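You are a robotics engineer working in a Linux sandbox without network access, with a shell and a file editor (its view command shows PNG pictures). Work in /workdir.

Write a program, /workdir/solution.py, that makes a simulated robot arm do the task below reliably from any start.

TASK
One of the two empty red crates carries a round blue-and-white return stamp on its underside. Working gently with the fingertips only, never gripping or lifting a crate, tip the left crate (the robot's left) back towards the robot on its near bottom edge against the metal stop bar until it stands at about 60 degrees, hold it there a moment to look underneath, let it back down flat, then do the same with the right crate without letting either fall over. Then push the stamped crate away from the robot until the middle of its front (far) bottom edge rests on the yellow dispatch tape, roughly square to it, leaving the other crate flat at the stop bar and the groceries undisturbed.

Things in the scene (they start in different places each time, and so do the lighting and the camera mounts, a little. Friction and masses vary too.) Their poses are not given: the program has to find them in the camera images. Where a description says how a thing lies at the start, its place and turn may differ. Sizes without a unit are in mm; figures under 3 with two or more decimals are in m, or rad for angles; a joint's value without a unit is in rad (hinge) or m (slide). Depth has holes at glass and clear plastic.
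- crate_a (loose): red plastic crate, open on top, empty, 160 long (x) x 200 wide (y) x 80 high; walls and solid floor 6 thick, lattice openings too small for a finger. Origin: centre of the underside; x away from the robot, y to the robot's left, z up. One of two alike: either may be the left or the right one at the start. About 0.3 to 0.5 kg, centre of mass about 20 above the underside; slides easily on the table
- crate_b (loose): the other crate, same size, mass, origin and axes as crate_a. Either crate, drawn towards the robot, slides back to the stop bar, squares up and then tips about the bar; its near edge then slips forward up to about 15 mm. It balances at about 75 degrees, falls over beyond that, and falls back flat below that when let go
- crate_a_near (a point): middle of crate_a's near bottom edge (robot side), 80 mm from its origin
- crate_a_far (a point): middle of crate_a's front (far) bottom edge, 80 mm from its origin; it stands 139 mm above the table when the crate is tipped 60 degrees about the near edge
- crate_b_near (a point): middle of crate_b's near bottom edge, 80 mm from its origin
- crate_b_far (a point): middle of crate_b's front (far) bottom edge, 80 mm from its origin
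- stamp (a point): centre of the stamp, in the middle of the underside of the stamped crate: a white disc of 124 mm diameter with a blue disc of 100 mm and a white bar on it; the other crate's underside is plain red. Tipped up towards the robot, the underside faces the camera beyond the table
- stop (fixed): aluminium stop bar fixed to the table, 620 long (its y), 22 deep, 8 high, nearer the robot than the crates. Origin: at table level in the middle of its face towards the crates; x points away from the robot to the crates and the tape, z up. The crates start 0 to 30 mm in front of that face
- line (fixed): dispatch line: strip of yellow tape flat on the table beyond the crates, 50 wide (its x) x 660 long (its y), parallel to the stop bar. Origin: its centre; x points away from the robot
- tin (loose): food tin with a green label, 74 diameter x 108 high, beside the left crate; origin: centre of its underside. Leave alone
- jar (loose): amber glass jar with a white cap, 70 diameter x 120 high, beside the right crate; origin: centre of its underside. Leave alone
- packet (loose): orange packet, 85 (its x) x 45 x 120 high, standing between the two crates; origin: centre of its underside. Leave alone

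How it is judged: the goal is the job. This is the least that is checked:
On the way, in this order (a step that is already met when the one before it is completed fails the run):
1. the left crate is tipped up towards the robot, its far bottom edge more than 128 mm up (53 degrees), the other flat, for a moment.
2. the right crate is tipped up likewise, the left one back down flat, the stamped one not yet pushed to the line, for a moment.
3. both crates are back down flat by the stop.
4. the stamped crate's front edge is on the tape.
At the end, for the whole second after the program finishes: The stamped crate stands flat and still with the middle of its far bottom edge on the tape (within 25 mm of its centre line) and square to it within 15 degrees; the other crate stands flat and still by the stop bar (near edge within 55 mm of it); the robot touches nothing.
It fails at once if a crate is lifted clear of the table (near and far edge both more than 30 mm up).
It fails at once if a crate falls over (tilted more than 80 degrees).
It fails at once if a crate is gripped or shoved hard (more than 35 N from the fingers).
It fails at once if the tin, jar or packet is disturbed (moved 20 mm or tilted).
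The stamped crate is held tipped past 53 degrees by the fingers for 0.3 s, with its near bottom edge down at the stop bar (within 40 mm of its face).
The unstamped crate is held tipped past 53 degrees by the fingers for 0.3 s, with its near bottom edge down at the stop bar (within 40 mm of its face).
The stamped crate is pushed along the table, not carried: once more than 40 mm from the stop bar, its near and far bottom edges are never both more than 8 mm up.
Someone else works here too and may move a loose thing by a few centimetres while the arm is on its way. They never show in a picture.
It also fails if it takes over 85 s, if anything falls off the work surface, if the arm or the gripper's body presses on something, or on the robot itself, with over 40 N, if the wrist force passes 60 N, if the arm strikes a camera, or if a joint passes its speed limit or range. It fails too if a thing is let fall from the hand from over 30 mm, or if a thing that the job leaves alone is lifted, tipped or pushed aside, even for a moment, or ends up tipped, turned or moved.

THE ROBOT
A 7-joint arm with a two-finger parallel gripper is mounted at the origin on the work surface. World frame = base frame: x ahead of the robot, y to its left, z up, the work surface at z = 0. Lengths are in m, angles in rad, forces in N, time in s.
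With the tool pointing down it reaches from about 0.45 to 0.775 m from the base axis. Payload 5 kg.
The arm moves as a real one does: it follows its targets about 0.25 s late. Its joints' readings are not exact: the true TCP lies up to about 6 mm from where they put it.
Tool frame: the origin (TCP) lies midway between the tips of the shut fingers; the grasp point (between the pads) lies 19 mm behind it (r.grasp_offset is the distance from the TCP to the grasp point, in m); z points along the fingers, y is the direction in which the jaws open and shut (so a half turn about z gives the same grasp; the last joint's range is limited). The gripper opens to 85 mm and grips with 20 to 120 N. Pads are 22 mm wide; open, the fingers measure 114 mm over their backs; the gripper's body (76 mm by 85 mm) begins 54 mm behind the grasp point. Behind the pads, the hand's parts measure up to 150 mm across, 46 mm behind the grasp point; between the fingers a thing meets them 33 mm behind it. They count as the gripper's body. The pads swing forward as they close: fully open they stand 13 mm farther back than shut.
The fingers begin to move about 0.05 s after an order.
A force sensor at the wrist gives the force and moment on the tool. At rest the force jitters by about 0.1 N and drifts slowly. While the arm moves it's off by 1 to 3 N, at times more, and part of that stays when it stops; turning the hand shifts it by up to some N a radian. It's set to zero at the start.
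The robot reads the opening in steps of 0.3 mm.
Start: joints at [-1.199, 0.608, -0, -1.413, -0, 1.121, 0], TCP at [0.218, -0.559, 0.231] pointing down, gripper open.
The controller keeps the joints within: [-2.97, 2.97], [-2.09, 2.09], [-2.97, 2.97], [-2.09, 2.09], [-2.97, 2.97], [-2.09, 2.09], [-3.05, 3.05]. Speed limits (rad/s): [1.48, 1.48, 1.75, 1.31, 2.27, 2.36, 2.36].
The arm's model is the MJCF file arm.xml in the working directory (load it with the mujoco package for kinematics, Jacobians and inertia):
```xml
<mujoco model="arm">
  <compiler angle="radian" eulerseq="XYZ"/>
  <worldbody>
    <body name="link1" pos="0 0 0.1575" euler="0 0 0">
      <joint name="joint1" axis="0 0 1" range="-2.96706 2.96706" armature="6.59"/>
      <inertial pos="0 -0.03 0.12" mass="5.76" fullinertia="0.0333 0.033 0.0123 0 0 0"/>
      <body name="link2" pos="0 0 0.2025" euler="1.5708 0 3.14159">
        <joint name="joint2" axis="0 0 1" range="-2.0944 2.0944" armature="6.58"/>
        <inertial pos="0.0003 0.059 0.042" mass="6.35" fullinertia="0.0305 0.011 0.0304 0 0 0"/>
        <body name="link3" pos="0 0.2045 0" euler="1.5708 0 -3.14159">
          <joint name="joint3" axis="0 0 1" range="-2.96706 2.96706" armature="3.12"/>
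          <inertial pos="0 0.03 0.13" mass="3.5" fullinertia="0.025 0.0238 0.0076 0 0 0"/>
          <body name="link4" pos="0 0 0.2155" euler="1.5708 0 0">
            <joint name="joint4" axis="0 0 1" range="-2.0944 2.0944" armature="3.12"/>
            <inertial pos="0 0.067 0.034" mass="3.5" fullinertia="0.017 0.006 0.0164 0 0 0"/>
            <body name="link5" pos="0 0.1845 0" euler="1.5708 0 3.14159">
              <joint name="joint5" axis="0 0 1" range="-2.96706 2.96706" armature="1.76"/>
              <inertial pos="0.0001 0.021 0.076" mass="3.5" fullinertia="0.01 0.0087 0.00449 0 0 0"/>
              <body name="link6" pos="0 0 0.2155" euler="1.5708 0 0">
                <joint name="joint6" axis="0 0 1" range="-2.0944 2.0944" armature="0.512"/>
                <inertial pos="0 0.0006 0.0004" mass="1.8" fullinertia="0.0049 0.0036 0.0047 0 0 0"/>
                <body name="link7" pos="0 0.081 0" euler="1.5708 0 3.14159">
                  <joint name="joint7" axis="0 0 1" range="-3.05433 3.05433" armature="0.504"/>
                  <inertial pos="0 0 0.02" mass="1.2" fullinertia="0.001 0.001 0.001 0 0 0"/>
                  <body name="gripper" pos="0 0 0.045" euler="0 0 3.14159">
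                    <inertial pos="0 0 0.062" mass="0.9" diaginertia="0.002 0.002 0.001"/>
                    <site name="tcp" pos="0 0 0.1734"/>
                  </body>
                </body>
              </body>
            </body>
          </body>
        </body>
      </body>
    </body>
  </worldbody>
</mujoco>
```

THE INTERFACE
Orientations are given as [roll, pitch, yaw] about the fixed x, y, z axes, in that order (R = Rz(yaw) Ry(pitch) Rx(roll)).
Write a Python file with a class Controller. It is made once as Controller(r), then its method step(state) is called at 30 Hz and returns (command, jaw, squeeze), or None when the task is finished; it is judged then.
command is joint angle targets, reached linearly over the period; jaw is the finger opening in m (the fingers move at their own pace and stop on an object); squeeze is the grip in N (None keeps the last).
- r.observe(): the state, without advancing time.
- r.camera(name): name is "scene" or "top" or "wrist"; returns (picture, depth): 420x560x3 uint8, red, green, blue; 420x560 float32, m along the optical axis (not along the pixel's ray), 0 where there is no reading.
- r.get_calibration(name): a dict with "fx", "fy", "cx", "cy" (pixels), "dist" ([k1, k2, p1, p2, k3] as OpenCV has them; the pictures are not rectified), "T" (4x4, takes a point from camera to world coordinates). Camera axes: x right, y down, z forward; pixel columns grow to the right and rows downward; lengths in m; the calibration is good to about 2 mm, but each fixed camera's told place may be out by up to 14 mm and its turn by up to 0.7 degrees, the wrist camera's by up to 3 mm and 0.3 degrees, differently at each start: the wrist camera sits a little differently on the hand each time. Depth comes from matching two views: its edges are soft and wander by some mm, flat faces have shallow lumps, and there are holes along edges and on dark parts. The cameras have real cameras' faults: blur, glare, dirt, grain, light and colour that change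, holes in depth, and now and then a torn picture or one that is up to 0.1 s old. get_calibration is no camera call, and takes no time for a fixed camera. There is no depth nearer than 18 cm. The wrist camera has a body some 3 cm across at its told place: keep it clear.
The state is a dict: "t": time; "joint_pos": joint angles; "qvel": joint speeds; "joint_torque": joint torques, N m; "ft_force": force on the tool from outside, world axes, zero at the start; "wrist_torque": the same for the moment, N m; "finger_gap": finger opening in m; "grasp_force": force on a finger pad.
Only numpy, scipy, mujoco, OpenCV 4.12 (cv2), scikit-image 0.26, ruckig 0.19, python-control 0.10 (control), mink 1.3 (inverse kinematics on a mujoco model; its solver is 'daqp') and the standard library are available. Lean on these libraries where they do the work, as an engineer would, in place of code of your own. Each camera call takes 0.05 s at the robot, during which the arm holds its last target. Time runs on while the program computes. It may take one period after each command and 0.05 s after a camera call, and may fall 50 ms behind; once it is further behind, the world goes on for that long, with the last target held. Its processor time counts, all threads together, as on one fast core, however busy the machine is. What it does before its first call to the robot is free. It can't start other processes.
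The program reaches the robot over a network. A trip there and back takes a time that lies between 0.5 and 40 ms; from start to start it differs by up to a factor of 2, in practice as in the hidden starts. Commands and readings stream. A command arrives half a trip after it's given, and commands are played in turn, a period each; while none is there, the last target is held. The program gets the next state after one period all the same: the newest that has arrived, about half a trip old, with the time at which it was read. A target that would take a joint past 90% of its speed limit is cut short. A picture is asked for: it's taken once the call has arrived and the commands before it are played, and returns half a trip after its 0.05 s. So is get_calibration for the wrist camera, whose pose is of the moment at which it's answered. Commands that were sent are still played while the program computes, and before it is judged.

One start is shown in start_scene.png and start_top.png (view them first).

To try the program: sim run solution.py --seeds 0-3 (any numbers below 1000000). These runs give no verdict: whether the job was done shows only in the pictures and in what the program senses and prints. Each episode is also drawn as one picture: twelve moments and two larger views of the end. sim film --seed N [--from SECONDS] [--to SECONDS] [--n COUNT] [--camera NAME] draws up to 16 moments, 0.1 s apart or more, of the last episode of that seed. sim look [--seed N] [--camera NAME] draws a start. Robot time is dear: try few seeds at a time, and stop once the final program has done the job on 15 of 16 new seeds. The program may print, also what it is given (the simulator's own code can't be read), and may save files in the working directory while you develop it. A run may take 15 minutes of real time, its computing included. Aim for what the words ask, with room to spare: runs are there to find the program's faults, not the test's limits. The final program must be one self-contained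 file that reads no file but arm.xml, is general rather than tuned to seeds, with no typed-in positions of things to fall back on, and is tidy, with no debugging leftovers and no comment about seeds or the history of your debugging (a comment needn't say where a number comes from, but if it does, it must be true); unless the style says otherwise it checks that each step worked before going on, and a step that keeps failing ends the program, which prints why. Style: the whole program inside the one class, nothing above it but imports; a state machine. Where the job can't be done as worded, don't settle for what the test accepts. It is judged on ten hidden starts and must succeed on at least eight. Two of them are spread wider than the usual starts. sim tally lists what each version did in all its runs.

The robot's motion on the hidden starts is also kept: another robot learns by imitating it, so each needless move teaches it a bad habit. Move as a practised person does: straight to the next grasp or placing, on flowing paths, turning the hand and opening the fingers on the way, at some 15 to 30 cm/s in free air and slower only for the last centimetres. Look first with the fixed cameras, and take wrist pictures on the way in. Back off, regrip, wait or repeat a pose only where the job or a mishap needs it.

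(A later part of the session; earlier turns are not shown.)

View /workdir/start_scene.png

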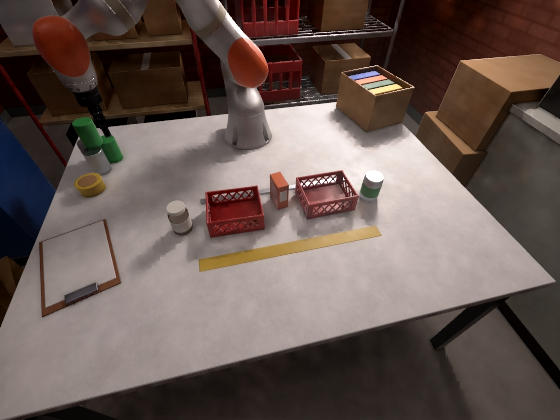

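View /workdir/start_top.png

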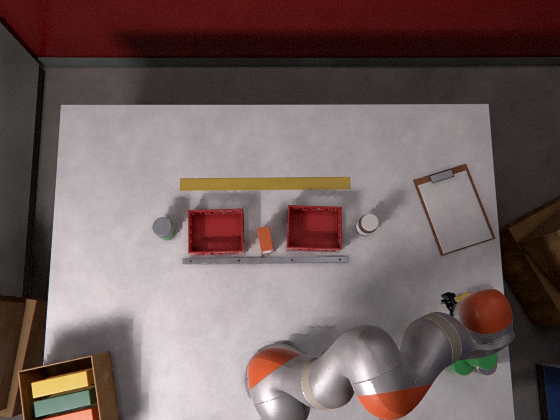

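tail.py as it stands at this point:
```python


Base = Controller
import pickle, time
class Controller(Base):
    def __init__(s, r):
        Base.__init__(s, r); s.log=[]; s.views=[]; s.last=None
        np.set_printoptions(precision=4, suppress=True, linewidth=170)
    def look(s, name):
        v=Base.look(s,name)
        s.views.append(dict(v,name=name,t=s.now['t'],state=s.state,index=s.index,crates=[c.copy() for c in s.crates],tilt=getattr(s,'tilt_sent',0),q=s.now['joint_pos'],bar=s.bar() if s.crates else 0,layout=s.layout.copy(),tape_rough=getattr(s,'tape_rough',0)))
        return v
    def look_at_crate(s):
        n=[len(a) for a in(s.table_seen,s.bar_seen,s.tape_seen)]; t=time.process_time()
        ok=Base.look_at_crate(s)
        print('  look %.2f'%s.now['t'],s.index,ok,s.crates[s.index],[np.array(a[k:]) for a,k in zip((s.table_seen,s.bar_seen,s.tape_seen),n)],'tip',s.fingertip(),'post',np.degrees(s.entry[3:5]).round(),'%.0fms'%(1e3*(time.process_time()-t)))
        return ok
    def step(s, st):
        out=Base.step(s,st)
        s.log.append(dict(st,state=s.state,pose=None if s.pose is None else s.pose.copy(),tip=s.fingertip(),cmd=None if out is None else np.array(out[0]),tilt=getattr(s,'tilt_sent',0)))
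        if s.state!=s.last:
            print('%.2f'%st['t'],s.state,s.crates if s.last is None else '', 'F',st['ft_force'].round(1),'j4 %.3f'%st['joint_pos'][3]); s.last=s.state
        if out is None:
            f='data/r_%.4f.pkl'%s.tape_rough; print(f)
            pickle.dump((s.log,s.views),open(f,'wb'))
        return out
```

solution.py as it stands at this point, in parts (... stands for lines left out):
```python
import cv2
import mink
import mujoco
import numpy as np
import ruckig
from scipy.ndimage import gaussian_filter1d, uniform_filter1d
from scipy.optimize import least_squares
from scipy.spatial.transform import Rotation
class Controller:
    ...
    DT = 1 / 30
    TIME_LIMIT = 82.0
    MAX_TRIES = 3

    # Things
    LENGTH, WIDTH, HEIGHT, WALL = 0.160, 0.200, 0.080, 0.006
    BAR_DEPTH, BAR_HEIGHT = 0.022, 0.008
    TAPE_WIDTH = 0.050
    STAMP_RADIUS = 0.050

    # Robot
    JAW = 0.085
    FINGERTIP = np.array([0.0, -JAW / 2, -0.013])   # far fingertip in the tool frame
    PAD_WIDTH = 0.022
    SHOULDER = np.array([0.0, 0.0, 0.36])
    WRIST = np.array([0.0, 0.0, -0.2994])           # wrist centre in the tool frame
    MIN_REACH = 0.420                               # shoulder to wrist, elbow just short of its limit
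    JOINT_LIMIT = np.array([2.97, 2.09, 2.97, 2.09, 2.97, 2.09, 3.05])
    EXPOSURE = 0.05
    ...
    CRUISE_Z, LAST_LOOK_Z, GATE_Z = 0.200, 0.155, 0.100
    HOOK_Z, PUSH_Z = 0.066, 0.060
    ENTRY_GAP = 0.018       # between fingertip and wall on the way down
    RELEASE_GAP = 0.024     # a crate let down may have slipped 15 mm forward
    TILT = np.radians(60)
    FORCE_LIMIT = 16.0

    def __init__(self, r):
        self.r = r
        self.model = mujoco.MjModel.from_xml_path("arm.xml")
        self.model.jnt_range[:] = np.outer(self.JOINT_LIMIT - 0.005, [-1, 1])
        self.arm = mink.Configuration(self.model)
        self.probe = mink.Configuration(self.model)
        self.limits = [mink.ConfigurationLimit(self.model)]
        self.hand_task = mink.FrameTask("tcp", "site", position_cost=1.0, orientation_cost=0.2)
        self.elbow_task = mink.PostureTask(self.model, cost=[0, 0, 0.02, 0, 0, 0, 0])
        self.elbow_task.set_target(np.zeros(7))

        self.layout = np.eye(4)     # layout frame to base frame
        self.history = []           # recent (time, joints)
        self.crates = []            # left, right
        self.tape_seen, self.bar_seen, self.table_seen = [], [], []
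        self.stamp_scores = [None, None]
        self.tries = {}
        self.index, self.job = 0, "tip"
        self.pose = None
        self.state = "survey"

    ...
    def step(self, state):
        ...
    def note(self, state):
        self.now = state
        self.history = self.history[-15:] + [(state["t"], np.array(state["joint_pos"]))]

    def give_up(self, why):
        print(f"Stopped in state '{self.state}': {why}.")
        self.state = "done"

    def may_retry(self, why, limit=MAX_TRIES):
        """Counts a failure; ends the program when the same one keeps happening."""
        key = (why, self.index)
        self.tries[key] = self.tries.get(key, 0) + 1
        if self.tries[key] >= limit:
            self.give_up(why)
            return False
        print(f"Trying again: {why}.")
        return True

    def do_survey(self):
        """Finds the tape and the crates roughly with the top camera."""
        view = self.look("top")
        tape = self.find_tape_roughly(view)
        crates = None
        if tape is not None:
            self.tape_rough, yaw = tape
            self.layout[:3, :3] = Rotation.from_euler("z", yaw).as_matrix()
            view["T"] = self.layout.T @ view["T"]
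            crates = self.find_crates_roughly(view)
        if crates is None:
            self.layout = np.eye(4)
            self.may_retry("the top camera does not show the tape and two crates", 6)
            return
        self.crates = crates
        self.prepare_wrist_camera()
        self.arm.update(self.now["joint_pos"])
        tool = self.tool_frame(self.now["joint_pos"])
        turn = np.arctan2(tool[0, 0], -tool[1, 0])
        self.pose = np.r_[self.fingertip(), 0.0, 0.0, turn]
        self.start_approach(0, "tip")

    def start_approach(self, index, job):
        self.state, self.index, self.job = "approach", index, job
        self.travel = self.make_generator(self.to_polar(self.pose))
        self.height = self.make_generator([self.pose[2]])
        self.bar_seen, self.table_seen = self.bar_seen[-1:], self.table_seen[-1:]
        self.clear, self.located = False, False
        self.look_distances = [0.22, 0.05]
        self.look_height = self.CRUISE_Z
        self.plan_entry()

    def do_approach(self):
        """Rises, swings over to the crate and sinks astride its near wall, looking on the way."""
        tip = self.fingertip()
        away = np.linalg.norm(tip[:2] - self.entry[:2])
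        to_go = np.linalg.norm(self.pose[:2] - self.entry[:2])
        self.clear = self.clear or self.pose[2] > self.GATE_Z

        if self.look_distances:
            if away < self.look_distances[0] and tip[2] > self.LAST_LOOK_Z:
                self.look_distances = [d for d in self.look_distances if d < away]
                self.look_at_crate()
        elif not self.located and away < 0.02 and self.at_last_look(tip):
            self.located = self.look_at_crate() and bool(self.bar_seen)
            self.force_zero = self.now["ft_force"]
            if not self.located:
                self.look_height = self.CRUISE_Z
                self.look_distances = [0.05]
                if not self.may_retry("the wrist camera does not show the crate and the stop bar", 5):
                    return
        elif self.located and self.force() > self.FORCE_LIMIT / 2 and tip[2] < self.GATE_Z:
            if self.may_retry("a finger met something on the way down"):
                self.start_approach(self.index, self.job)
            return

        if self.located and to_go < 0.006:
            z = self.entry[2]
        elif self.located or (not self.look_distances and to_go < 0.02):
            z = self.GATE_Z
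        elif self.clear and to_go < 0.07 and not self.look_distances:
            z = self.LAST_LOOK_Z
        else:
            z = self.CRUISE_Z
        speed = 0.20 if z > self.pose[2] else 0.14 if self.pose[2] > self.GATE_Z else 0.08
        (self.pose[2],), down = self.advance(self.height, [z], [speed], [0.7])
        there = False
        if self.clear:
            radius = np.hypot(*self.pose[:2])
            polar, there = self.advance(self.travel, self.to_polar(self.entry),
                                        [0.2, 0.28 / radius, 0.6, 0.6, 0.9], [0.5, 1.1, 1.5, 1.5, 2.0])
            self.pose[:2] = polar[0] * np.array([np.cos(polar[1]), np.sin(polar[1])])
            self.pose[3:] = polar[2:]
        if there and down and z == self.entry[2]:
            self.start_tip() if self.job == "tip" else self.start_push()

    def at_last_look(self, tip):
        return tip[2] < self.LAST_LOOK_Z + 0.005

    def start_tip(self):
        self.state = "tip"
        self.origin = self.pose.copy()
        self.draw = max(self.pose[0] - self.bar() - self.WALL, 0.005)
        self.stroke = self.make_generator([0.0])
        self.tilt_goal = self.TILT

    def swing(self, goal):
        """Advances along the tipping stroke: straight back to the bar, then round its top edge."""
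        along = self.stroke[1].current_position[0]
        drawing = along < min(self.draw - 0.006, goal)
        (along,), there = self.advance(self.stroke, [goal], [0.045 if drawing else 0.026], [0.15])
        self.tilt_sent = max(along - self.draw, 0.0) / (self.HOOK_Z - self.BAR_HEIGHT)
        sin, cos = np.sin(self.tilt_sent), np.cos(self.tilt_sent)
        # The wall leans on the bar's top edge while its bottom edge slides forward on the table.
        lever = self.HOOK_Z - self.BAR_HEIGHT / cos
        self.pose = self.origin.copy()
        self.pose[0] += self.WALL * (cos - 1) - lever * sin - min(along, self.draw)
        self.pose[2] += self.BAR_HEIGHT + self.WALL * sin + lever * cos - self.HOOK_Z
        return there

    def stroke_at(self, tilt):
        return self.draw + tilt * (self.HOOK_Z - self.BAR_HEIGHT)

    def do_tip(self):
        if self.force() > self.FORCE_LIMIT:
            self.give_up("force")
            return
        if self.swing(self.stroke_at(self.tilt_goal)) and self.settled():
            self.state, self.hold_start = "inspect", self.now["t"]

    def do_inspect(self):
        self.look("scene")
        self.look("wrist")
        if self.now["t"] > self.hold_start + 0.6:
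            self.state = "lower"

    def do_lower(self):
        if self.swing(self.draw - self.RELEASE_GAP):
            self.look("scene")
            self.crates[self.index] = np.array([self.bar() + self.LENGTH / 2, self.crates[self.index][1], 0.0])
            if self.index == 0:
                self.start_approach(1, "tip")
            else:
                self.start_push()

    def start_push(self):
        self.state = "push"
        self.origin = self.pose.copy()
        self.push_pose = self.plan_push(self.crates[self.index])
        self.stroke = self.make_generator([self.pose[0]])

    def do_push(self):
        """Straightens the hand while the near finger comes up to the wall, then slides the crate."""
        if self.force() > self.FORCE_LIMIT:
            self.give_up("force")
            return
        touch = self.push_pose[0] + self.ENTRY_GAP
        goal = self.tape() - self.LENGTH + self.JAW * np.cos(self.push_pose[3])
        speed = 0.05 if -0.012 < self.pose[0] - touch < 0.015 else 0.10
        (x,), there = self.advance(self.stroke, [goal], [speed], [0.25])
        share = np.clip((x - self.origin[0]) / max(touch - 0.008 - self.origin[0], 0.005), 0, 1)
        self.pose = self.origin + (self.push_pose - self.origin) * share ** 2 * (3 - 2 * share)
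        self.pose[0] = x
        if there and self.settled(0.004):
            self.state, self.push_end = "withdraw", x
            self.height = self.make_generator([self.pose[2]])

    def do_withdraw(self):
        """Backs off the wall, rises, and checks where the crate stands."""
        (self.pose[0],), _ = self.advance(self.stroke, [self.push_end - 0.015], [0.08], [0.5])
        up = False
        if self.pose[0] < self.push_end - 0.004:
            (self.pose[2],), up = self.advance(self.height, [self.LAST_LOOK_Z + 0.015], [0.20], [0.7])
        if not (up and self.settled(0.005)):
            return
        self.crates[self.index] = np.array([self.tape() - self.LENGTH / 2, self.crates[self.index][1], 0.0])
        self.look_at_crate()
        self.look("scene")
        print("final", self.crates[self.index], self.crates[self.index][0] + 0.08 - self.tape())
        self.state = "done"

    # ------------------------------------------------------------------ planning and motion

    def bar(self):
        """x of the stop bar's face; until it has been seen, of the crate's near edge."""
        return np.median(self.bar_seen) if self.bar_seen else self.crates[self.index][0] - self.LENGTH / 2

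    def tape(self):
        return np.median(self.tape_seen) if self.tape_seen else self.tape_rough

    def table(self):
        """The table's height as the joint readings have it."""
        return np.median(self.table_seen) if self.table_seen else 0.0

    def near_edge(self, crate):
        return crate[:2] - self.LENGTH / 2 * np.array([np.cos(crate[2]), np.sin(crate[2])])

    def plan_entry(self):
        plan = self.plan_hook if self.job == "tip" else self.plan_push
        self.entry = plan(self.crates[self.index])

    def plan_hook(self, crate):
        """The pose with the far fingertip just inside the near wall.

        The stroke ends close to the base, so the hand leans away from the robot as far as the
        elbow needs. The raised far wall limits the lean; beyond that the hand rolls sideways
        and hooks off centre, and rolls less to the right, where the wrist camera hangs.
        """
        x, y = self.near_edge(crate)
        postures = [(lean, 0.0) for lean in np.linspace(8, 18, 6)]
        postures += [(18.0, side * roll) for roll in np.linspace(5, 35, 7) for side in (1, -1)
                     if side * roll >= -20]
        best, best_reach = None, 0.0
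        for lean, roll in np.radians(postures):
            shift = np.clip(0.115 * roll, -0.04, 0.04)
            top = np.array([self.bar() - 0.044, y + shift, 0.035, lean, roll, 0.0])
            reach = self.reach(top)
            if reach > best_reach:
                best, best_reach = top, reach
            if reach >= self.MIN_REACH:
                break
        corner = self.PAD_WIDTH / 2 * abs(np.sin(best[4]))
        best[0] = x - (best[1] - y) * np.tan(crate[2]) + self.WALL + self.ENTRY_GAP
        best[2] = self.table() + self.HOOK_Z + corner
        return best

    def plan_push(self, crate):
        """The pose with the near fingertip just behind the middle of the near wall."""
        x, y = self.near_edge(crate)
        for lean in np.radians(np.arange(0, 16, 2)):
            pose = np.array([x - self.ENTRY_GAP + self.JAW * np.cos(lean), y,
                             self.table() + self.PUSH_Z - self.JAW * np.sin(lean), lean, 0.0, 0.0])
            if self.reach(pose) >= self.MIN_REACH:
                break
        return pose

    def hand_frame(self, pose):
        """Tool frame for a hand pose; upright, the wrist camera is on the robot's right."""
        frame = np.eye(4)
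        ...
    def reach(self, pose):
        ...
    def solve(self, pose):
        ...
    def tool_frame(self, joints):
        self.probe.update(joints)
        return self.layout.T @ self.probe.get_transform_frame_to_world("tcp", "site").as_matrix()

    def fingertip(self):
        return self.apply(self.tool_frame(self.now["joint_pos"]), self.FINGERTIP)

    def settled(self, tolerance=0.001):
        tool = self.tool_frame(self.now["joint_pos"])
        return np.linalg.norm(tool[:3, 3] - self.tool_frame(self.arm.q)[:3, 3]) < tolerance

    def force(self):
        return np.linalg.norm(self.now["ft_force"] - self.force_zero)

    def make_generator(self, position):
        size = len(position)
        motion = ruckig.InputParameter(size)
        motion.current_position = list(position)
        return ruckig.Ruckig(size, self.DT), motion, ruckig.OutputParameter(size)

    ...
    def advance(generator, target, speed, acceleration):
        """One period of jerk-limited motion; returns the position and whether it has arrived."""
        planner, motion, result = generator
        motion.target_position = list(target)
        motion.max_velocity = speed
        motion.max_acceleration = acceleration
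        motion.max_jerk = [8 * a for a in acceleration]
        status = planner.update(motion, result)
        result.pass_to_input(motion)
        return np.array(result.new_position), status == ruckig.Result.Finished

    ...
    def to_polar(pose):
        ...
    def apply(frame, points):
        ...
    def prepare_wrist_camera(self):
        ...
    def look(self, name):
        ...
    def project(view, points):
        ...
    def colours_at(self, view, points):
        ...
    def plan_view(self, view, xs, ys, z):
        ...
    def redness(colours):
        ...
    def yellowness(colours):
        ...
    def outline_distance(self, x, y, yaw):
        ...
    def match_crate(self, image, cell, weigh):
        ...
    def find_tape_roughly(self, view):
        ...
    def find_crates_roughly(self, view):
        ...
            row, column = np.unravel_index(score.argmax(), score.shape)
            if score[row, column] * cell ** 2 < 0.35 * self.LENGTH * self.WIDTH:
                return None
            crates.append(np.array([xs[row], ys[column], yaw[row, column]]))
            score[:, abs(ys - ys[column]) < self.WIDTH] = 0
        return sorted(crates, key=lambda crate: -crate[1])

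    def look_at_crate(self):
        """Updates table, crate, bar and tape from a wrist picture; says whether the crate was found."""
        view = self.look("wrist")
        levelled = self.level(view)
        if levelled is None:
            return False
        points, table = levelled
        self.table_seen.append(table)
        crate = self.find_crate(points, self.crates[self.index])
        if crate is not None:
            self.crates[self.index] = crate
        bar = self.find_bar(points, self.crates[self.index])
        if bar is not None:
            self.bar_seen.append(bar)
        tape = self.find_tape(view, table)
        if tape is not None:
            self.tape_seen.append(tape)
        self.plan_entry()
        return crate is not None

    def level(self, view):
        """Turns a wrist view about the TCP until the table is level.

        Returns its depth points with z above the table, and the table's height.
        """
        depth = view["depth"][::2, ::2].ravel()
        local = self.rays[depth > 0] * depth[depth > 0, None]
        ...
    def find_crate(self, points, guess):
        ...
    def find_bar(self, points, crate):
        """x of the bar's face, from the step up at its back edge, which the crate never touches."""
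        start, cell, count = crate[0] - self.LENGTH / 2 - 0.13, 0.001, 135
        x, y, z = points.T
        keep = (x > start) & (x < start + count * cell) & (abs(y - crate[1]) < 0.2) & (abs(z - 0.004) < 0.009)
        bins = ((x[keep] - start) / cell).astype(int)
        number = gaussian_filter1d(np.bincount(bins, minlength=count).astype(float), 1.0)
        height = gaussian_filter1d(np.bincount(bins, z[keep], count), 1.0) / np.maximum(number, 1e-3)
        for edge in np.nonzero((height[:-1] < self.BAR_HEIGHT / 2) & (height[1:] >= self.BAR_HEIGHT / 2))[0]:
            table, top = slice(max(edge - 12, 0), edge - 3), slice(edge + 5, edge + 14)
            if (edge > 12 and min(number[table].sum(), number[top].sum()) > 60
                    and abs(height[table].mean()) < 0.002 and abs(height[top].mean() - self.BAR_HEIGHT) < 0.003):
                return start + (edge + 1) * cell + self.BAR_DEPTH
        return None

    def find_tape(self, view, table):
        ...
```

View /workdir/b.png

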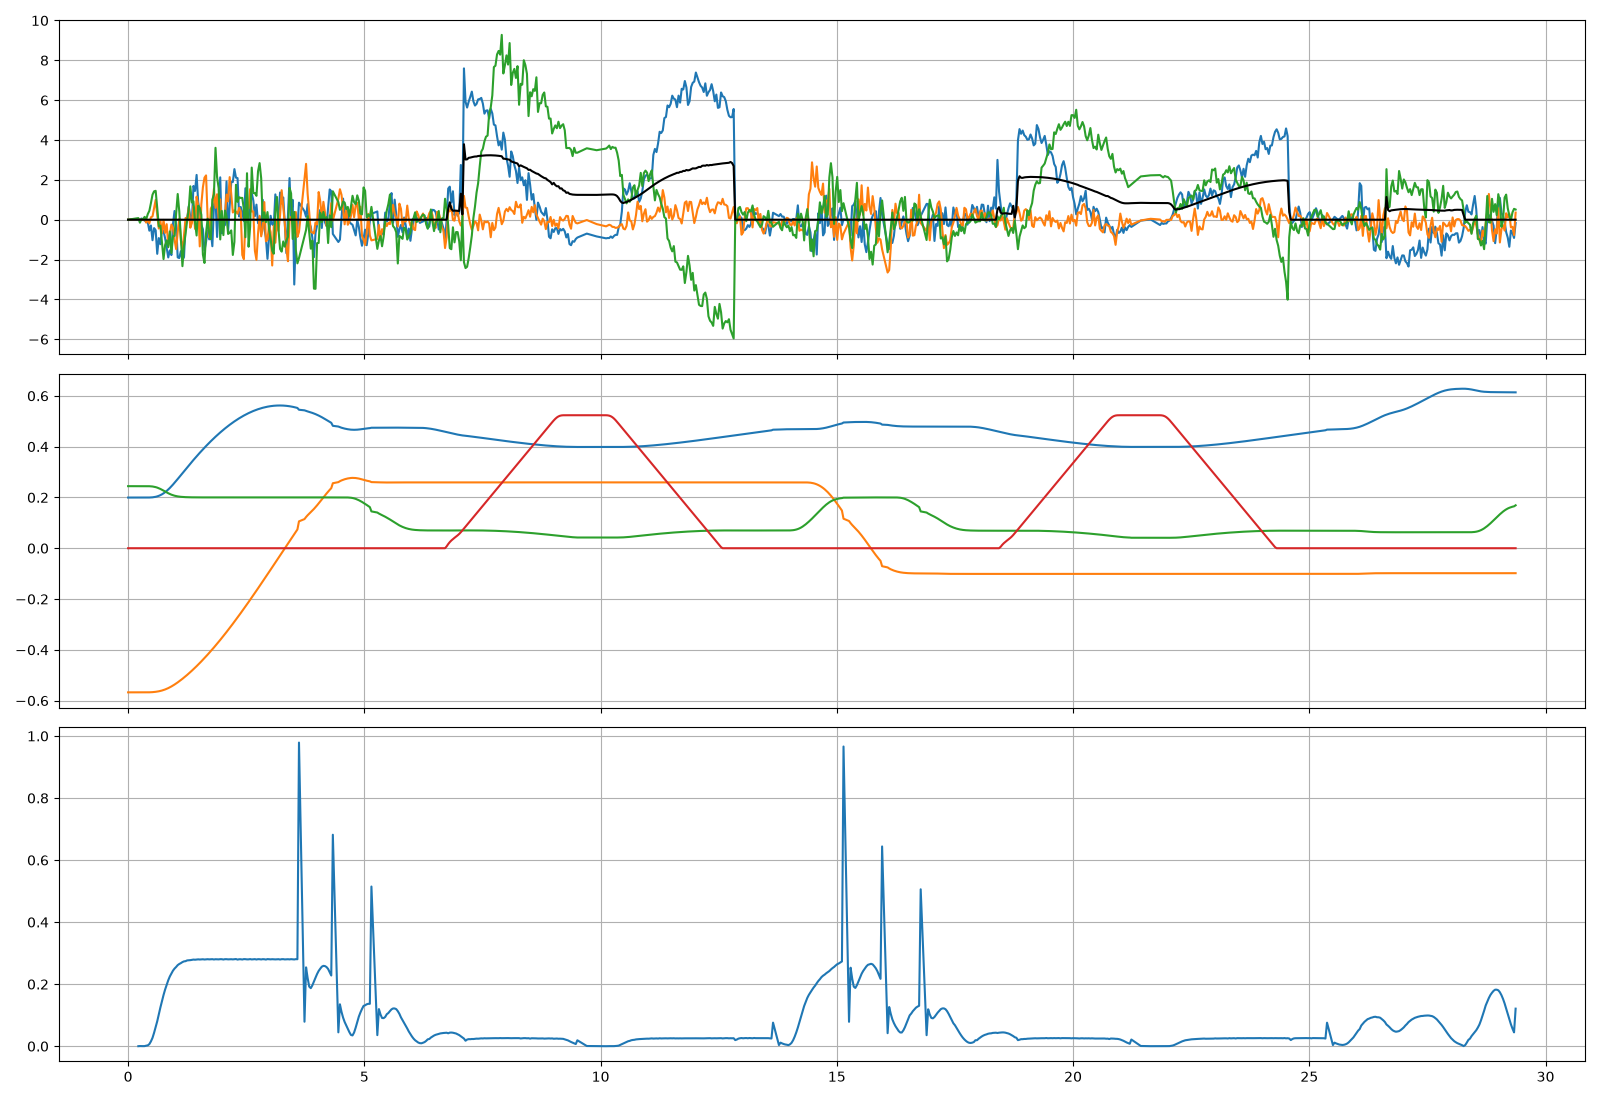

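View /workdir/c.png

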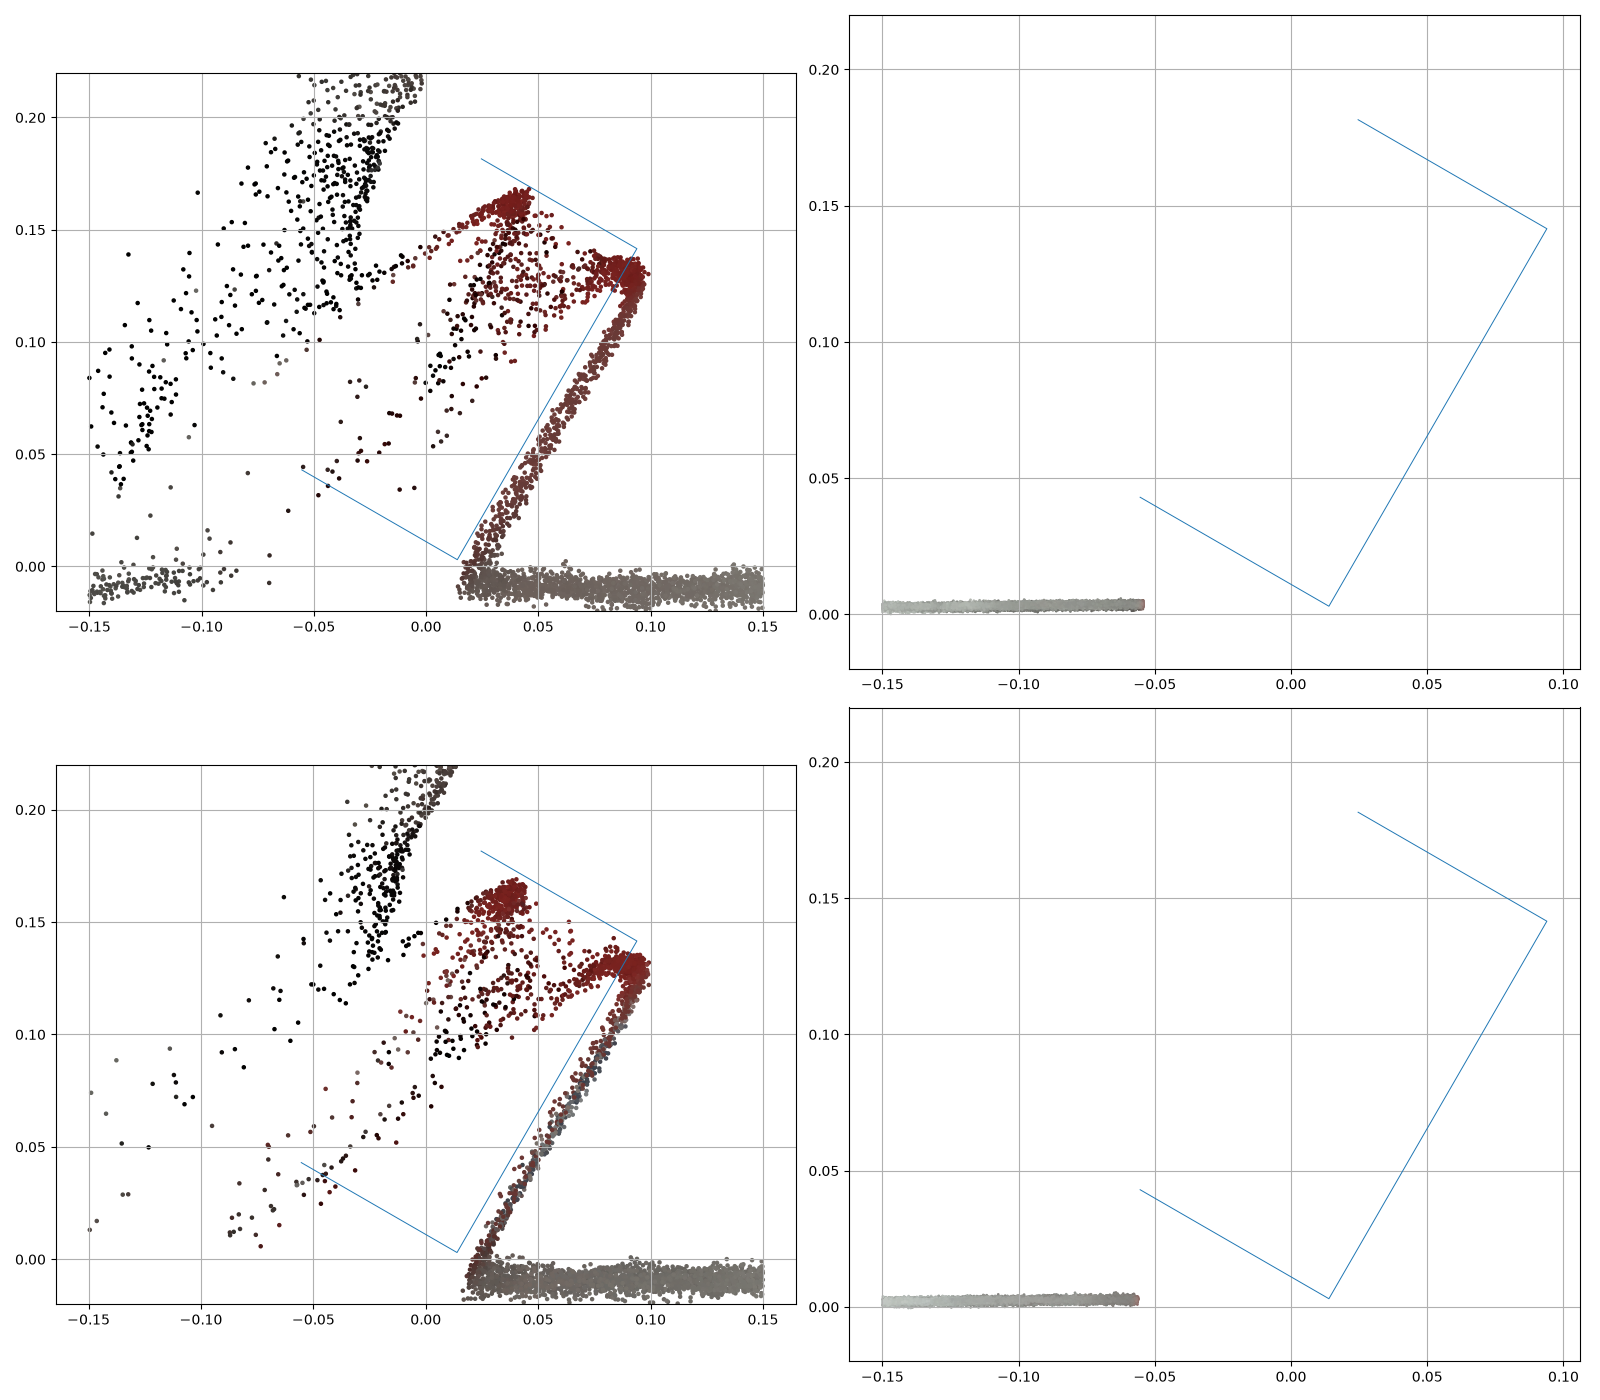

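```bash
cd /workdir; cat > ed.py <<'E'
s=open('solution.py').read()
def between(a,b,new):
    global s
    i=s.index(a); j=s.index(b,i) if b else len(s); s=s[:i]+new+s[j:]
def rep(a,b):
    global s
    assert s.count(a)==1,a
    s=s.replace(a,b)
between('    # Plan\n','    def __init__','''    # Plan; heights are the fingertip's
    CRUISE_Z = 0.200
    LAST_LOOK_Z = 0.160     # the rim is still far enough from the wrist camera to have depth
    GATE_Z = 0.100          # not passed on the way down until the hand is lined up
    HOOK_Z, PUSH_Z = 0.066, 0.060
    ENTRY_GAP = 0.018       # between fingertip and wall on the way down
    RELEASE_GAP = 0.024     # a crate let down may have slipped 15 mm forward
    SINK = 0.006            # the fingertip slides down the wall while lowering, so as not to lift it
    TILT, TILT_TOLERANCE = np.radians(61), np.radians(3.5)
    HOLD_TIME = 0.5
    BUMP_FORCE, JAM_FORCE, PAD_FORCE = 8.0, 20.0, 0.1

''')
rep('orientation_cost=0.2','orientation_cost=0.05')
rep('''        self.stamp_scores = [None, None]
        self.tries = {}
        self.index, self.job = 0, "tip"
''','''        self.stamp_scores = [None, None]
        self.tries = {}
        self.index, self.job = 0, "tip"
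        self.force_zero = np.zeros(3)
''')
rep('    STAMP_RADIUS = 0.050\n','')
between('        self.start_approach(0, "tip")','    # ------------------------------------------------------------------ planning','''        self.start_approach(0, "tip")
        self.looks.insert(0, (0.27, 1))

    def start_approach(self, index, job):
        self.state, self.index, self.job = "approach", index, job
        self.travel = self.make_generator(self.to_polar(self.pose))
        self.height = self.make_generator([self.pose[2]])
        self.bar_seen, self.table_seen = self.bar_seen[-1:], self.table_seen[-1:]
        self.clear, self.located = False, False
        self.looks = [(0.09, index)]    # (distance from the goal, crate) of the pictures on the way
        self.plan_entry()

    def do_approach(self):
        """Rises, swings over to the crate and sinks astride its near wall, looking on the way."""
        self.watch_approach()
        if self.state != "approach":
            return
        to_go = np.linalg.norm(self.pose[:2] - self.entry[:2])
        if self.located:
            z = self.entry[2] if to_go < 0.006 else self.GATE_Z
        elif self.looks:
            z = self.CRUISE_Z
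        else:
            z = self.GATE_Z if to_go < 0.02 else self.LAST_LOOK_Z - 0.005
        speed = 0.20 if z > self.pose[2] else 0.15 if self.pose[2] > self.GATE_Z else 0.09
        (self.pose[2],), down = self.advance(self.height, [z], [speed], [0.7])

        self.clear = self.clear or self.pose[2] > self.GATE_Z
        if not self.clear:
            return
        polar, over = self.advance(self.travel, self.to_polar(self.entry),
                                   [0.2, 0.5, 0.6, 0.6, 0.9], [0.5, 1.1, 1.5, 1.5, 2.0])
        self.pose[:2] = polar[0] * np.array([np.cos(polar[1]), np.sin(polar[1])])
        self.pose[3:] = polar[2:]
        if over and down and z == self.entry[2]:
            if self.job == "tip":
                self.start_tip()
            else:
                self.start_push()

    def watch_approach(self):
        """Takes the pictures that are due, and feels for a bump over the last centimetres."""
        tip = self.fingertip()
        away = np.linalg.norm(tip[:2] - self.entry[:2])
        if self.looks:
            if away < self.looks[0][0] and tip[2] > self.CRUISE_Z - 0.02:
                self.look_on_the_way(self.looks.pop(0)[1])
        elif not self.located:
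            if away < 0.02 and tip[2] < self.LAST_LOOK_Z:
                self.located = self.look_at_crate(self.index) and bool(self.bar_seen)
                self.force_zero = self.now["ft_force"]
                self.plan_entry()
                if not self.located and self.may_retry("the wrist camera does not show crate and stop bar", 4):
                    self.looks = [(0.09, self.index)]
        elif tip[2] < self.GATE_Z and self.force() > self.BUMP_FORCE:
            if self.may_retry("a finger met something on the way down"):
                self.start_approach(self.index, self.job)

    def look_on_the_way(self, index):
        """A crate seen in passing shows how far the top camera is out for the other one too."""
        before = self.crates[index][:2].copy()
        if self.look_at_crate(index) and index != self.index:
            self.crates[self.index][:2] += self.crates[index][:2] - before
        self.plan_entry()

    def start_tip(self):
        self.state = "tip"
        self.origin = self.pose.copy()
        self.draw = max(self.pose[0] - self.bar() - self.WALL, 0.005)
        self.stroke = self.make_generator([0.0])
        self.tilt_goal, self.tilt_sent = self.TILT, 0.0

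    def do_tip(self):
        """Draws the crate back to the bar and on up to the tilt."""
        if self.force() > self.JAM_FORCE:
            self.start_lower("the crate jammed while being tipped")
            return
        drawing = self.stroke[1].current_position[0] < self.draw - 0.006
        goal = self.draw + self.tilt_goal * (self.HOOK_Z - self.BAR_HEIGHT)
        if self.swing(goal, 0.05 if drawing else 0.028) and self.settled(0.001):
            self.state, self.hold_start = "inspect", self.now["t"]
            self.tilts_seen, self.stamps_seen = [], []

    def do_inspect(self):
        """Holds the crate while the scene camera measures its tilt and reads its underside."""
        view = self.look("scene")
        tilt = self.measure_tilt(view)
        stamp = self.measure_stamp(view, self.TILT if tilt is None else tilt)
        self.tilts_seen += [] if tilt is None else [tilt]
        self.stamps_seen += [] if stamp is None else [stamp]
        held = self.now["t"] - self.hold_start
        if held < (self.HOLD_TIME if self.tilts_seen and self.stamps_seen else 2 * self.HOLD_TIME):
            return
        error = self.TILT - np.median(self.tilts_seen) if self.tilts_seen else 0.0
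        if not self.tilts_seen and not self.touching():
            self.start_lower("the crate is not on the fingertip")
        elif abs(error) > self.TILT_TOLERANCE:
            if abs(self.tilt_goal + error - self.TILT) < np.radians(12) and self.count("tilt") <= self.MAX_TRIES:
                self.state, self.tilt_goal = "tip", self.tilt_goal + error
            else:
                self.start_lower("the crate does not come to its tilt")
        elif not self.stamps_seen:
            self.start_lower("the scene camera does not show the underside")
        else:
            self.stamp_scores[self.index] = np.median(self.stamps_seen)
            self.start_lower()

    def start_lower(self, mishap=None):
        self.state, self.mishap, self.tilt_top = "lower", mishap, self.tilt_sent

    def do_lower(self):
        """Retraces the stroke until the crate is down and the fingertip is off it."""
        free = self.tilt_sent == 0 and not self.touching()
        sink = self.SINK * max(self.tilt_top - self.tilt_sent, 0.0) / self.TILT
        if not self.swing(self.draw - self.RELEASE_GAP, 0.06 if free else 0.028, sink):
            return
        if self.touching() or self.measure_tilt(self.look("scene")) is not None:
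            if self.count("not down") > 10:
                self.give_up("the crate does not come back down flat")
            return
        if self.mishap:
            if self.may_retry(self.mishap):
                self.start_approach(self.index, "tip")
            return
        self.crates[self.index] = np.array([self.bar() + self.LENGTH / 2,
                                            self.near_edge(self.crates[self.index])[1], 0.0])
        if self.index == 0:
            self.start_approach(1, "tip")
        else:
            self.choose_crate()

    def swing(self, goal, speed, sink=0.0):
        """Advances along the tipping stroke: straight back to the bar, then round its top edge."""
        (along,), there = self.advance(self.stroke, [goal], [speed], [0.15])
        self.tilt_sent = max(along - self.draw, 0.0) / (self.HOOK_Z - self.BAR_HEIGHT)
        sin, cos = np.sin(self.tilt_sent), np.cos(self.tilt_sent)
        # The wall leans on the bar's top edge while its bottom edge slides forward on the table.
        lever = self.HOOK_Z - sink - self.BAR_HEIGHT / cos
        self.pose = self.origin.copy()
        self.pose[0] += self.WALL * (cos - 1) - lever * sin - min(along, self.draw)
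        self.pose[2] += self.BAR_HEIGHT + self.WALL * sin + lever * cos - self.HOOK_Z
        return there

    def choose_crate(self):
        left, right = self.stamp_scores
        if abs(left - right) < 0.15:
            self.give_up("the two undersides look alike")
        elif left > right:
            print("The left crate carries the stamp.")
            self.start_approach(0, "push")
        else:
            print("The right crate carries the stamp.")
            self.start_push()

    def start_push(self):
        self.state = "push"
        self.origin = self.pose.copy()
        self.push_pose = self.plan_push(self.crates[self.index])
        self.stroke = self.make_generator([self.pose[0]])

    def do_push(self):
        """Straightens the hand while the near finger comes up to the wall, then slides the crate."""
        touch = self.push_pose[0] + self.ENTRY_GAP
        goal = self.tape() - self.LENGTH + self.JAW * np.cos(self.push_pose[3])
        speed = 0.06 if -0.015 < self.pose[0] - touch < 0.010 else 0.12
        (x,), there = self.advance(self.stroke, [goal], [speed], [0.3])
        share = np.clip((x - self.origin[0]) / max(touch - 0.008 - self.origin[0], 0.005), 0, 1)
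        self.pose = self.origin + (self.push_pose - self.origin) * share ** 2 * (3 - 2 * share)
        self.pose[0] = x
        if (there and self.settled(0.004)) or self.force() > self.JAM_FORCE:
            self.state, self.push_end = "withdraw", self.fingertip()[0]
            self.crates[self.index][0] = self.push_end - self.JAW + self.LENGTH / 2
            self.stroke = self.make_generator([x])
            self.height = self.make_generator([self.pose[2]])

    def do_withdraw(self):
        """Backs off the wall, rises, and checks where the crate stands."""
        (self.pose[0],), _ = self.advance(self.stroke, [self.push_end - 0.015], [0.08], [0.5])
        if self.pose[0] > self.push_end - 0.002:
            return
        (self.pose[2],), up = self.advance(self.height, [self.LAST_LOOK_Z + 0.01], [0.20], [0.7])
        if not (up and self.settled(0.005)):
            return
        if not self.look_at_crate(self.index):
            self.may_retry("the wrist camera does not show the pushed crate", 5)
            return
        x, _, yaw = self.crates[self.index]
        short = self.tape() - x - self.LENGTH / 2 * np.cos(yaw)
        if short > 0.015:
            if self.may_retry("the crate stopped short of the tape"):
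                self.start_approach(self.index, "push")
        elif short < -0.020 or abs(yaw) > np.radians(13):
            self.give_up("the crate is past the tape or askew")
        else:
            print(f"Done: the crate's front edge is {abs(short) * 1000:.0f} mm from the tape's centre line"
                  f" and {abs(np.degrees(yaw)):.0f} degrees off square.")
            self.state = "done"

''')
between('    def may_retry','    def do_survey','''    def count(self, event):
        """Counts an event for the crate at hand and returns how often it has happened."""
        key = (event, self.index)
        self.tries[key] = self.tries.get(key, 0) + 1
        return self.tries[key]

    def may_retry(self, why, limit=MAX_TRIES):
        """Counts a failure; ends the program when the same one keeps happening."""
        if self.count(why) >= limit:
            self.give_up(why)
            return False
        print(f"Trying again: {why}.")
        return True

''')
rep('''        """The pose with the near fingertip just behind the middle of the near wall."""
        x, y = self.near_edge(crate)
''','''        """The pose with the near fingertip just behind the near wall, off centre if that squares the crate."""
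        y = crate[1] + np.clip(0.1 * crate[2], -0.03, 0.03)
        x = self.wall_x(crate, y)
''')
rep('''    def plan_entry(self):''','''    def wall_x(self, crate, y):
        """x of the outside of the crate's near wall at a given y."""
        middle = self.near_edge(crate)
        return middle[0] - (y - middle[1]) * np.tan(crate[2])

    def plan_entry(self):''')
rep('''        x, y = self.near_edge(crate)
        postures''','''        y = self.near_edge(crate)[1]
        postures''')
rep('x - (best[1] - y) * np.tan(crate[2]) +','self.wall_x(crate, best[1]) +')
rep('def settled(self, tolerance=0.001)','def settled(self, tolerance)')
rep('''    def make_generator''','''    def touching(self):
        return self.now["grasp_force"] > self.PAD_FORCE

    def make_generator''')
rep('''        status = planner.update(motion, result)
''','''        try:
            motion.synchronization = ruckig.Synchronization.Time
            status = planner.update(motion, result)
        except ruckig.RuckigError:      # synchronising can fail on a vanishingly short move
            motion.synchronization = ruckig.Synchronization.No
            status = planner.update(motion, result)
''')
rep('def look_at_crate(self):','def look_at_crate(self, index):')
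between('        crate = self.find_crate(points','    def level','''        tape = self.find_tape(view, table)
        if tape is not None:
            self.tape_seen.append(tape)
        crate = self.find_crate(points, self.crates[index])
        if crate is None:
            return False
        self.crates[index] = crate
        bar = self.find_bar(points, crate)
        if bar is not None:
            self.bar_seen.append(bar)
        return True

''')
rep('0.13, 0.001, 135','0.13, 0.001, 130')
s+='''
    def on_tipped_crate(self, tilt, along, across, up):
        """Layout points from points on the tipped crate, measured from the middle of its near bottom edge."""
        sin, cos = np.sin(tilt), np.cos(tilt)
        return np.stack(np.broadcast_arrays(self.bar() + self.BAR_HEIGHT * sin / cos + along * cos - up * sin,
                                            self.near_edge(self.crates[self.index])[1] + across,
                                            along * sin + up * cos), -1)

    def crate_outline(self, view, tilt):
        """Pixels of the tipped crate's corners."""
        corners = np.meshgrid([0, self.LENGTH], [-self.WIDTH / 2, self.WIDTH / 2], [0, self.HEIGHT])
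        return self.project(view, self.on_tipped_crate(tilt, *corners).reshape(-1, 3))

    def measure_tilt(self, view):
        """Slope of the raised underside in the scene camera's depth, or None if there is none."""
        left, top, width, height = cv2.boundingRect(self.crate_outline(view, self.TILT))
        left, top = max(left - 10, 0), max(top - 10, 0)
        depth = view["depth"][top:top + height + 25, left:left + width + 20]
        rows, columns = np.nonzero(depth)
        rays = np.c_[(columns + left - view["cx"]) / view["fx"], (rows + top - view["cy"]) / view["fy"],
                     np.ones(len(rows))]
        x, y, z = self.apply(view["T"], rays * depth[rows, columns, None]).T
        x, y = x - self.bar(), y - self.crates[self.index][1]
        keep = (abs(y) < 0.07) & (x > 0) & (x < 0.15) & (z > 0.025) & (z < 0.115)
        x, z = x[keep], z[keep]
        best, inliers = None, np.zeros(len(x), bool)
        for tilt in np.radians(np.arange(46, 76, 2)):
            distance = x * np.sin(tilt) - z * np.cos(tilt)
            offsets = self.BAR_HEIGHT * np.sin(tilt) * np.tan(tilt) + np.arange(-0.026, 0.027, 0.002)
            close = abs(distance - offsets[:, None]) < 0.004
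            if close.sum(1).max() > inliers.sum():
                best, inliers = tilt, close[close.sum(1).argmax()]
        # A true underside spans the heights and holds most of the points.
        if best is None or inliers.sum() < max(80, 0.5 * len(x)) or np.std(z[inliers]) < 0.017:
            return None
        dx, dz = cv2.fitLine(np.c_[x, z][inliers].astype(np.float32), cv2.DIST_L2, 0, 0.01, 0.01).ravel()[:2]
        return np.arctan2(dz, dx) % np.pi

    def measure_stamp(self, view, tilt):
        """How much less red the middle of the underside is than its flanks: about 0 plain, 1 stamped."""
        margin = 10
        outline = self.crate_outline(view, tilt)
        left, top, width, height = cv2.boundingRect(outline)
        corner = np.array([left, top]) - 2 * margin
        size = np.array([width, height]) + 4 * margin
        patch = cv2.getRectSubPix(view["picture"], size.tolist(), (corner + (size - 1) / 2).tolist())
        patch = patch.astype(np.float32)
        patch /= np.maximum(np.median(patch / (patch.mean(2, keepdims=True) + 1), axis=(0, 1)), 0.5)
        red = self.redness(patch)

        # The camera's told place is a few pixels out: slide the crate's outline onto the red.
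        inside = np.zeros((height + 2 * margin, width + 2 * margin), np.float32)
        hull = cv2.convexHull(np.rint(16 * (outline - corner - margin)).astype(np.int32))
        cv2.fillConvexPoly(inside, hull, 1.0, shift=4)
        kernel = np.ones((7, 7), np.uint8)
        template = 2 * inside - cv2.dilate(inside, kernel) - cv2.erode(inside, kernel)
        match = cv2.matchTemplate(np.clip(red / 0.2, 0, 1), template, cv2.TM_CCORR)
        _, best, _, place = cv2.minMaxLoc(match)
        if best < 0.35 * (template > 0).sum():
            return None

        along, across = np.mgrid[-0.035:0.036:0.005, -0.085:0.086:0.005]
        pixels = self.project(view, self.on_tipped_crate(tilt, along + self.LENGTH / 2, across, 0.0))
        underside = cv2.remap(red, (pixels - corner + place - margin).astype(np.float32), None, cv2.INTER_LINEAR)
        middle, flanks = underside[np.hypot(along, across) < 0.04], underside[abs(across) > 0.068]
        return 1 - middle.mean() / max(flanks.mean(), 0.05)
'''
open('solution.py','w').write(s)
t=open('tail.py').read()
t=t.replace('def look_at_crate(s):','def look_at_crate(s,i):').replace('look_at_crate(s)\n','look_at_crate(s,i)\n').replace("s.index,ok,s.crates[s.index]","i,ok,s.crates[i]")
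t=t.replace("    def step(s, st):","""    def start_lower(s,m=None):
        print('  tilts',np.degrees(getattr(s,'tilts_seen',[])).round(1),'stamps',np.round(getattr(s,'stamps_seen',[]),2),'pad %.2f'%s.now['grasp_force'],'post',np.degrees(s.pose[3:5]).round(),m); Base.start_lower(s,m)
    def step(s, st):""")
t=t.replace("f='data/r_%.4f.pkl'%s.tape_rough; print(f)","f='data/r_%.5f.pkl'%s.tape_rough; print(f,'minFz lower %.1f'%min([l['ft_force'][2] for l in s.log if l['state']=='lower']+[0]),'maxj4 %.3f'%max(abs(l['joint_pos'][3]) for l in s.log))")
open('tail.py','w').write(t)
E
python ed.py; cat > t2.py <<'E'
import pickle,sys,numpy as np,time
from solution import *
for f in sys.argv[1:]:
    log,views=pickle.load(open(f,'rb'));c=Controller(None)
    for v in views:
        if v['name']=='scene':
            c.crates=v['crates'];c.index=v['index'];c.bar_seen=[v['bar']];t=time.time()
            a=c.measure_tilt(v);print(v['state'],c.index,a and np.degrees(a).round(1),c.measure_stamp(v,a or c.TILT),round(time.time()-t,3))
E
python t2.py data/r_0.6931.pkl
```

```text
inspect 0 57.8 -0.06669402 0.005
inspect 0 59.4 -0.02628994 0.003
inspect 0 57.5 -0.025137901 0.002
lower 0 None None 0.002
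inspect 1 58.5 1.1175399 0.002
inspect 1 59.6 1.1190889 0.002
inspect 1 59.8 1.1065131 0.002
lower 1 None None 0.002
withdraw 1 None None 0.002
```

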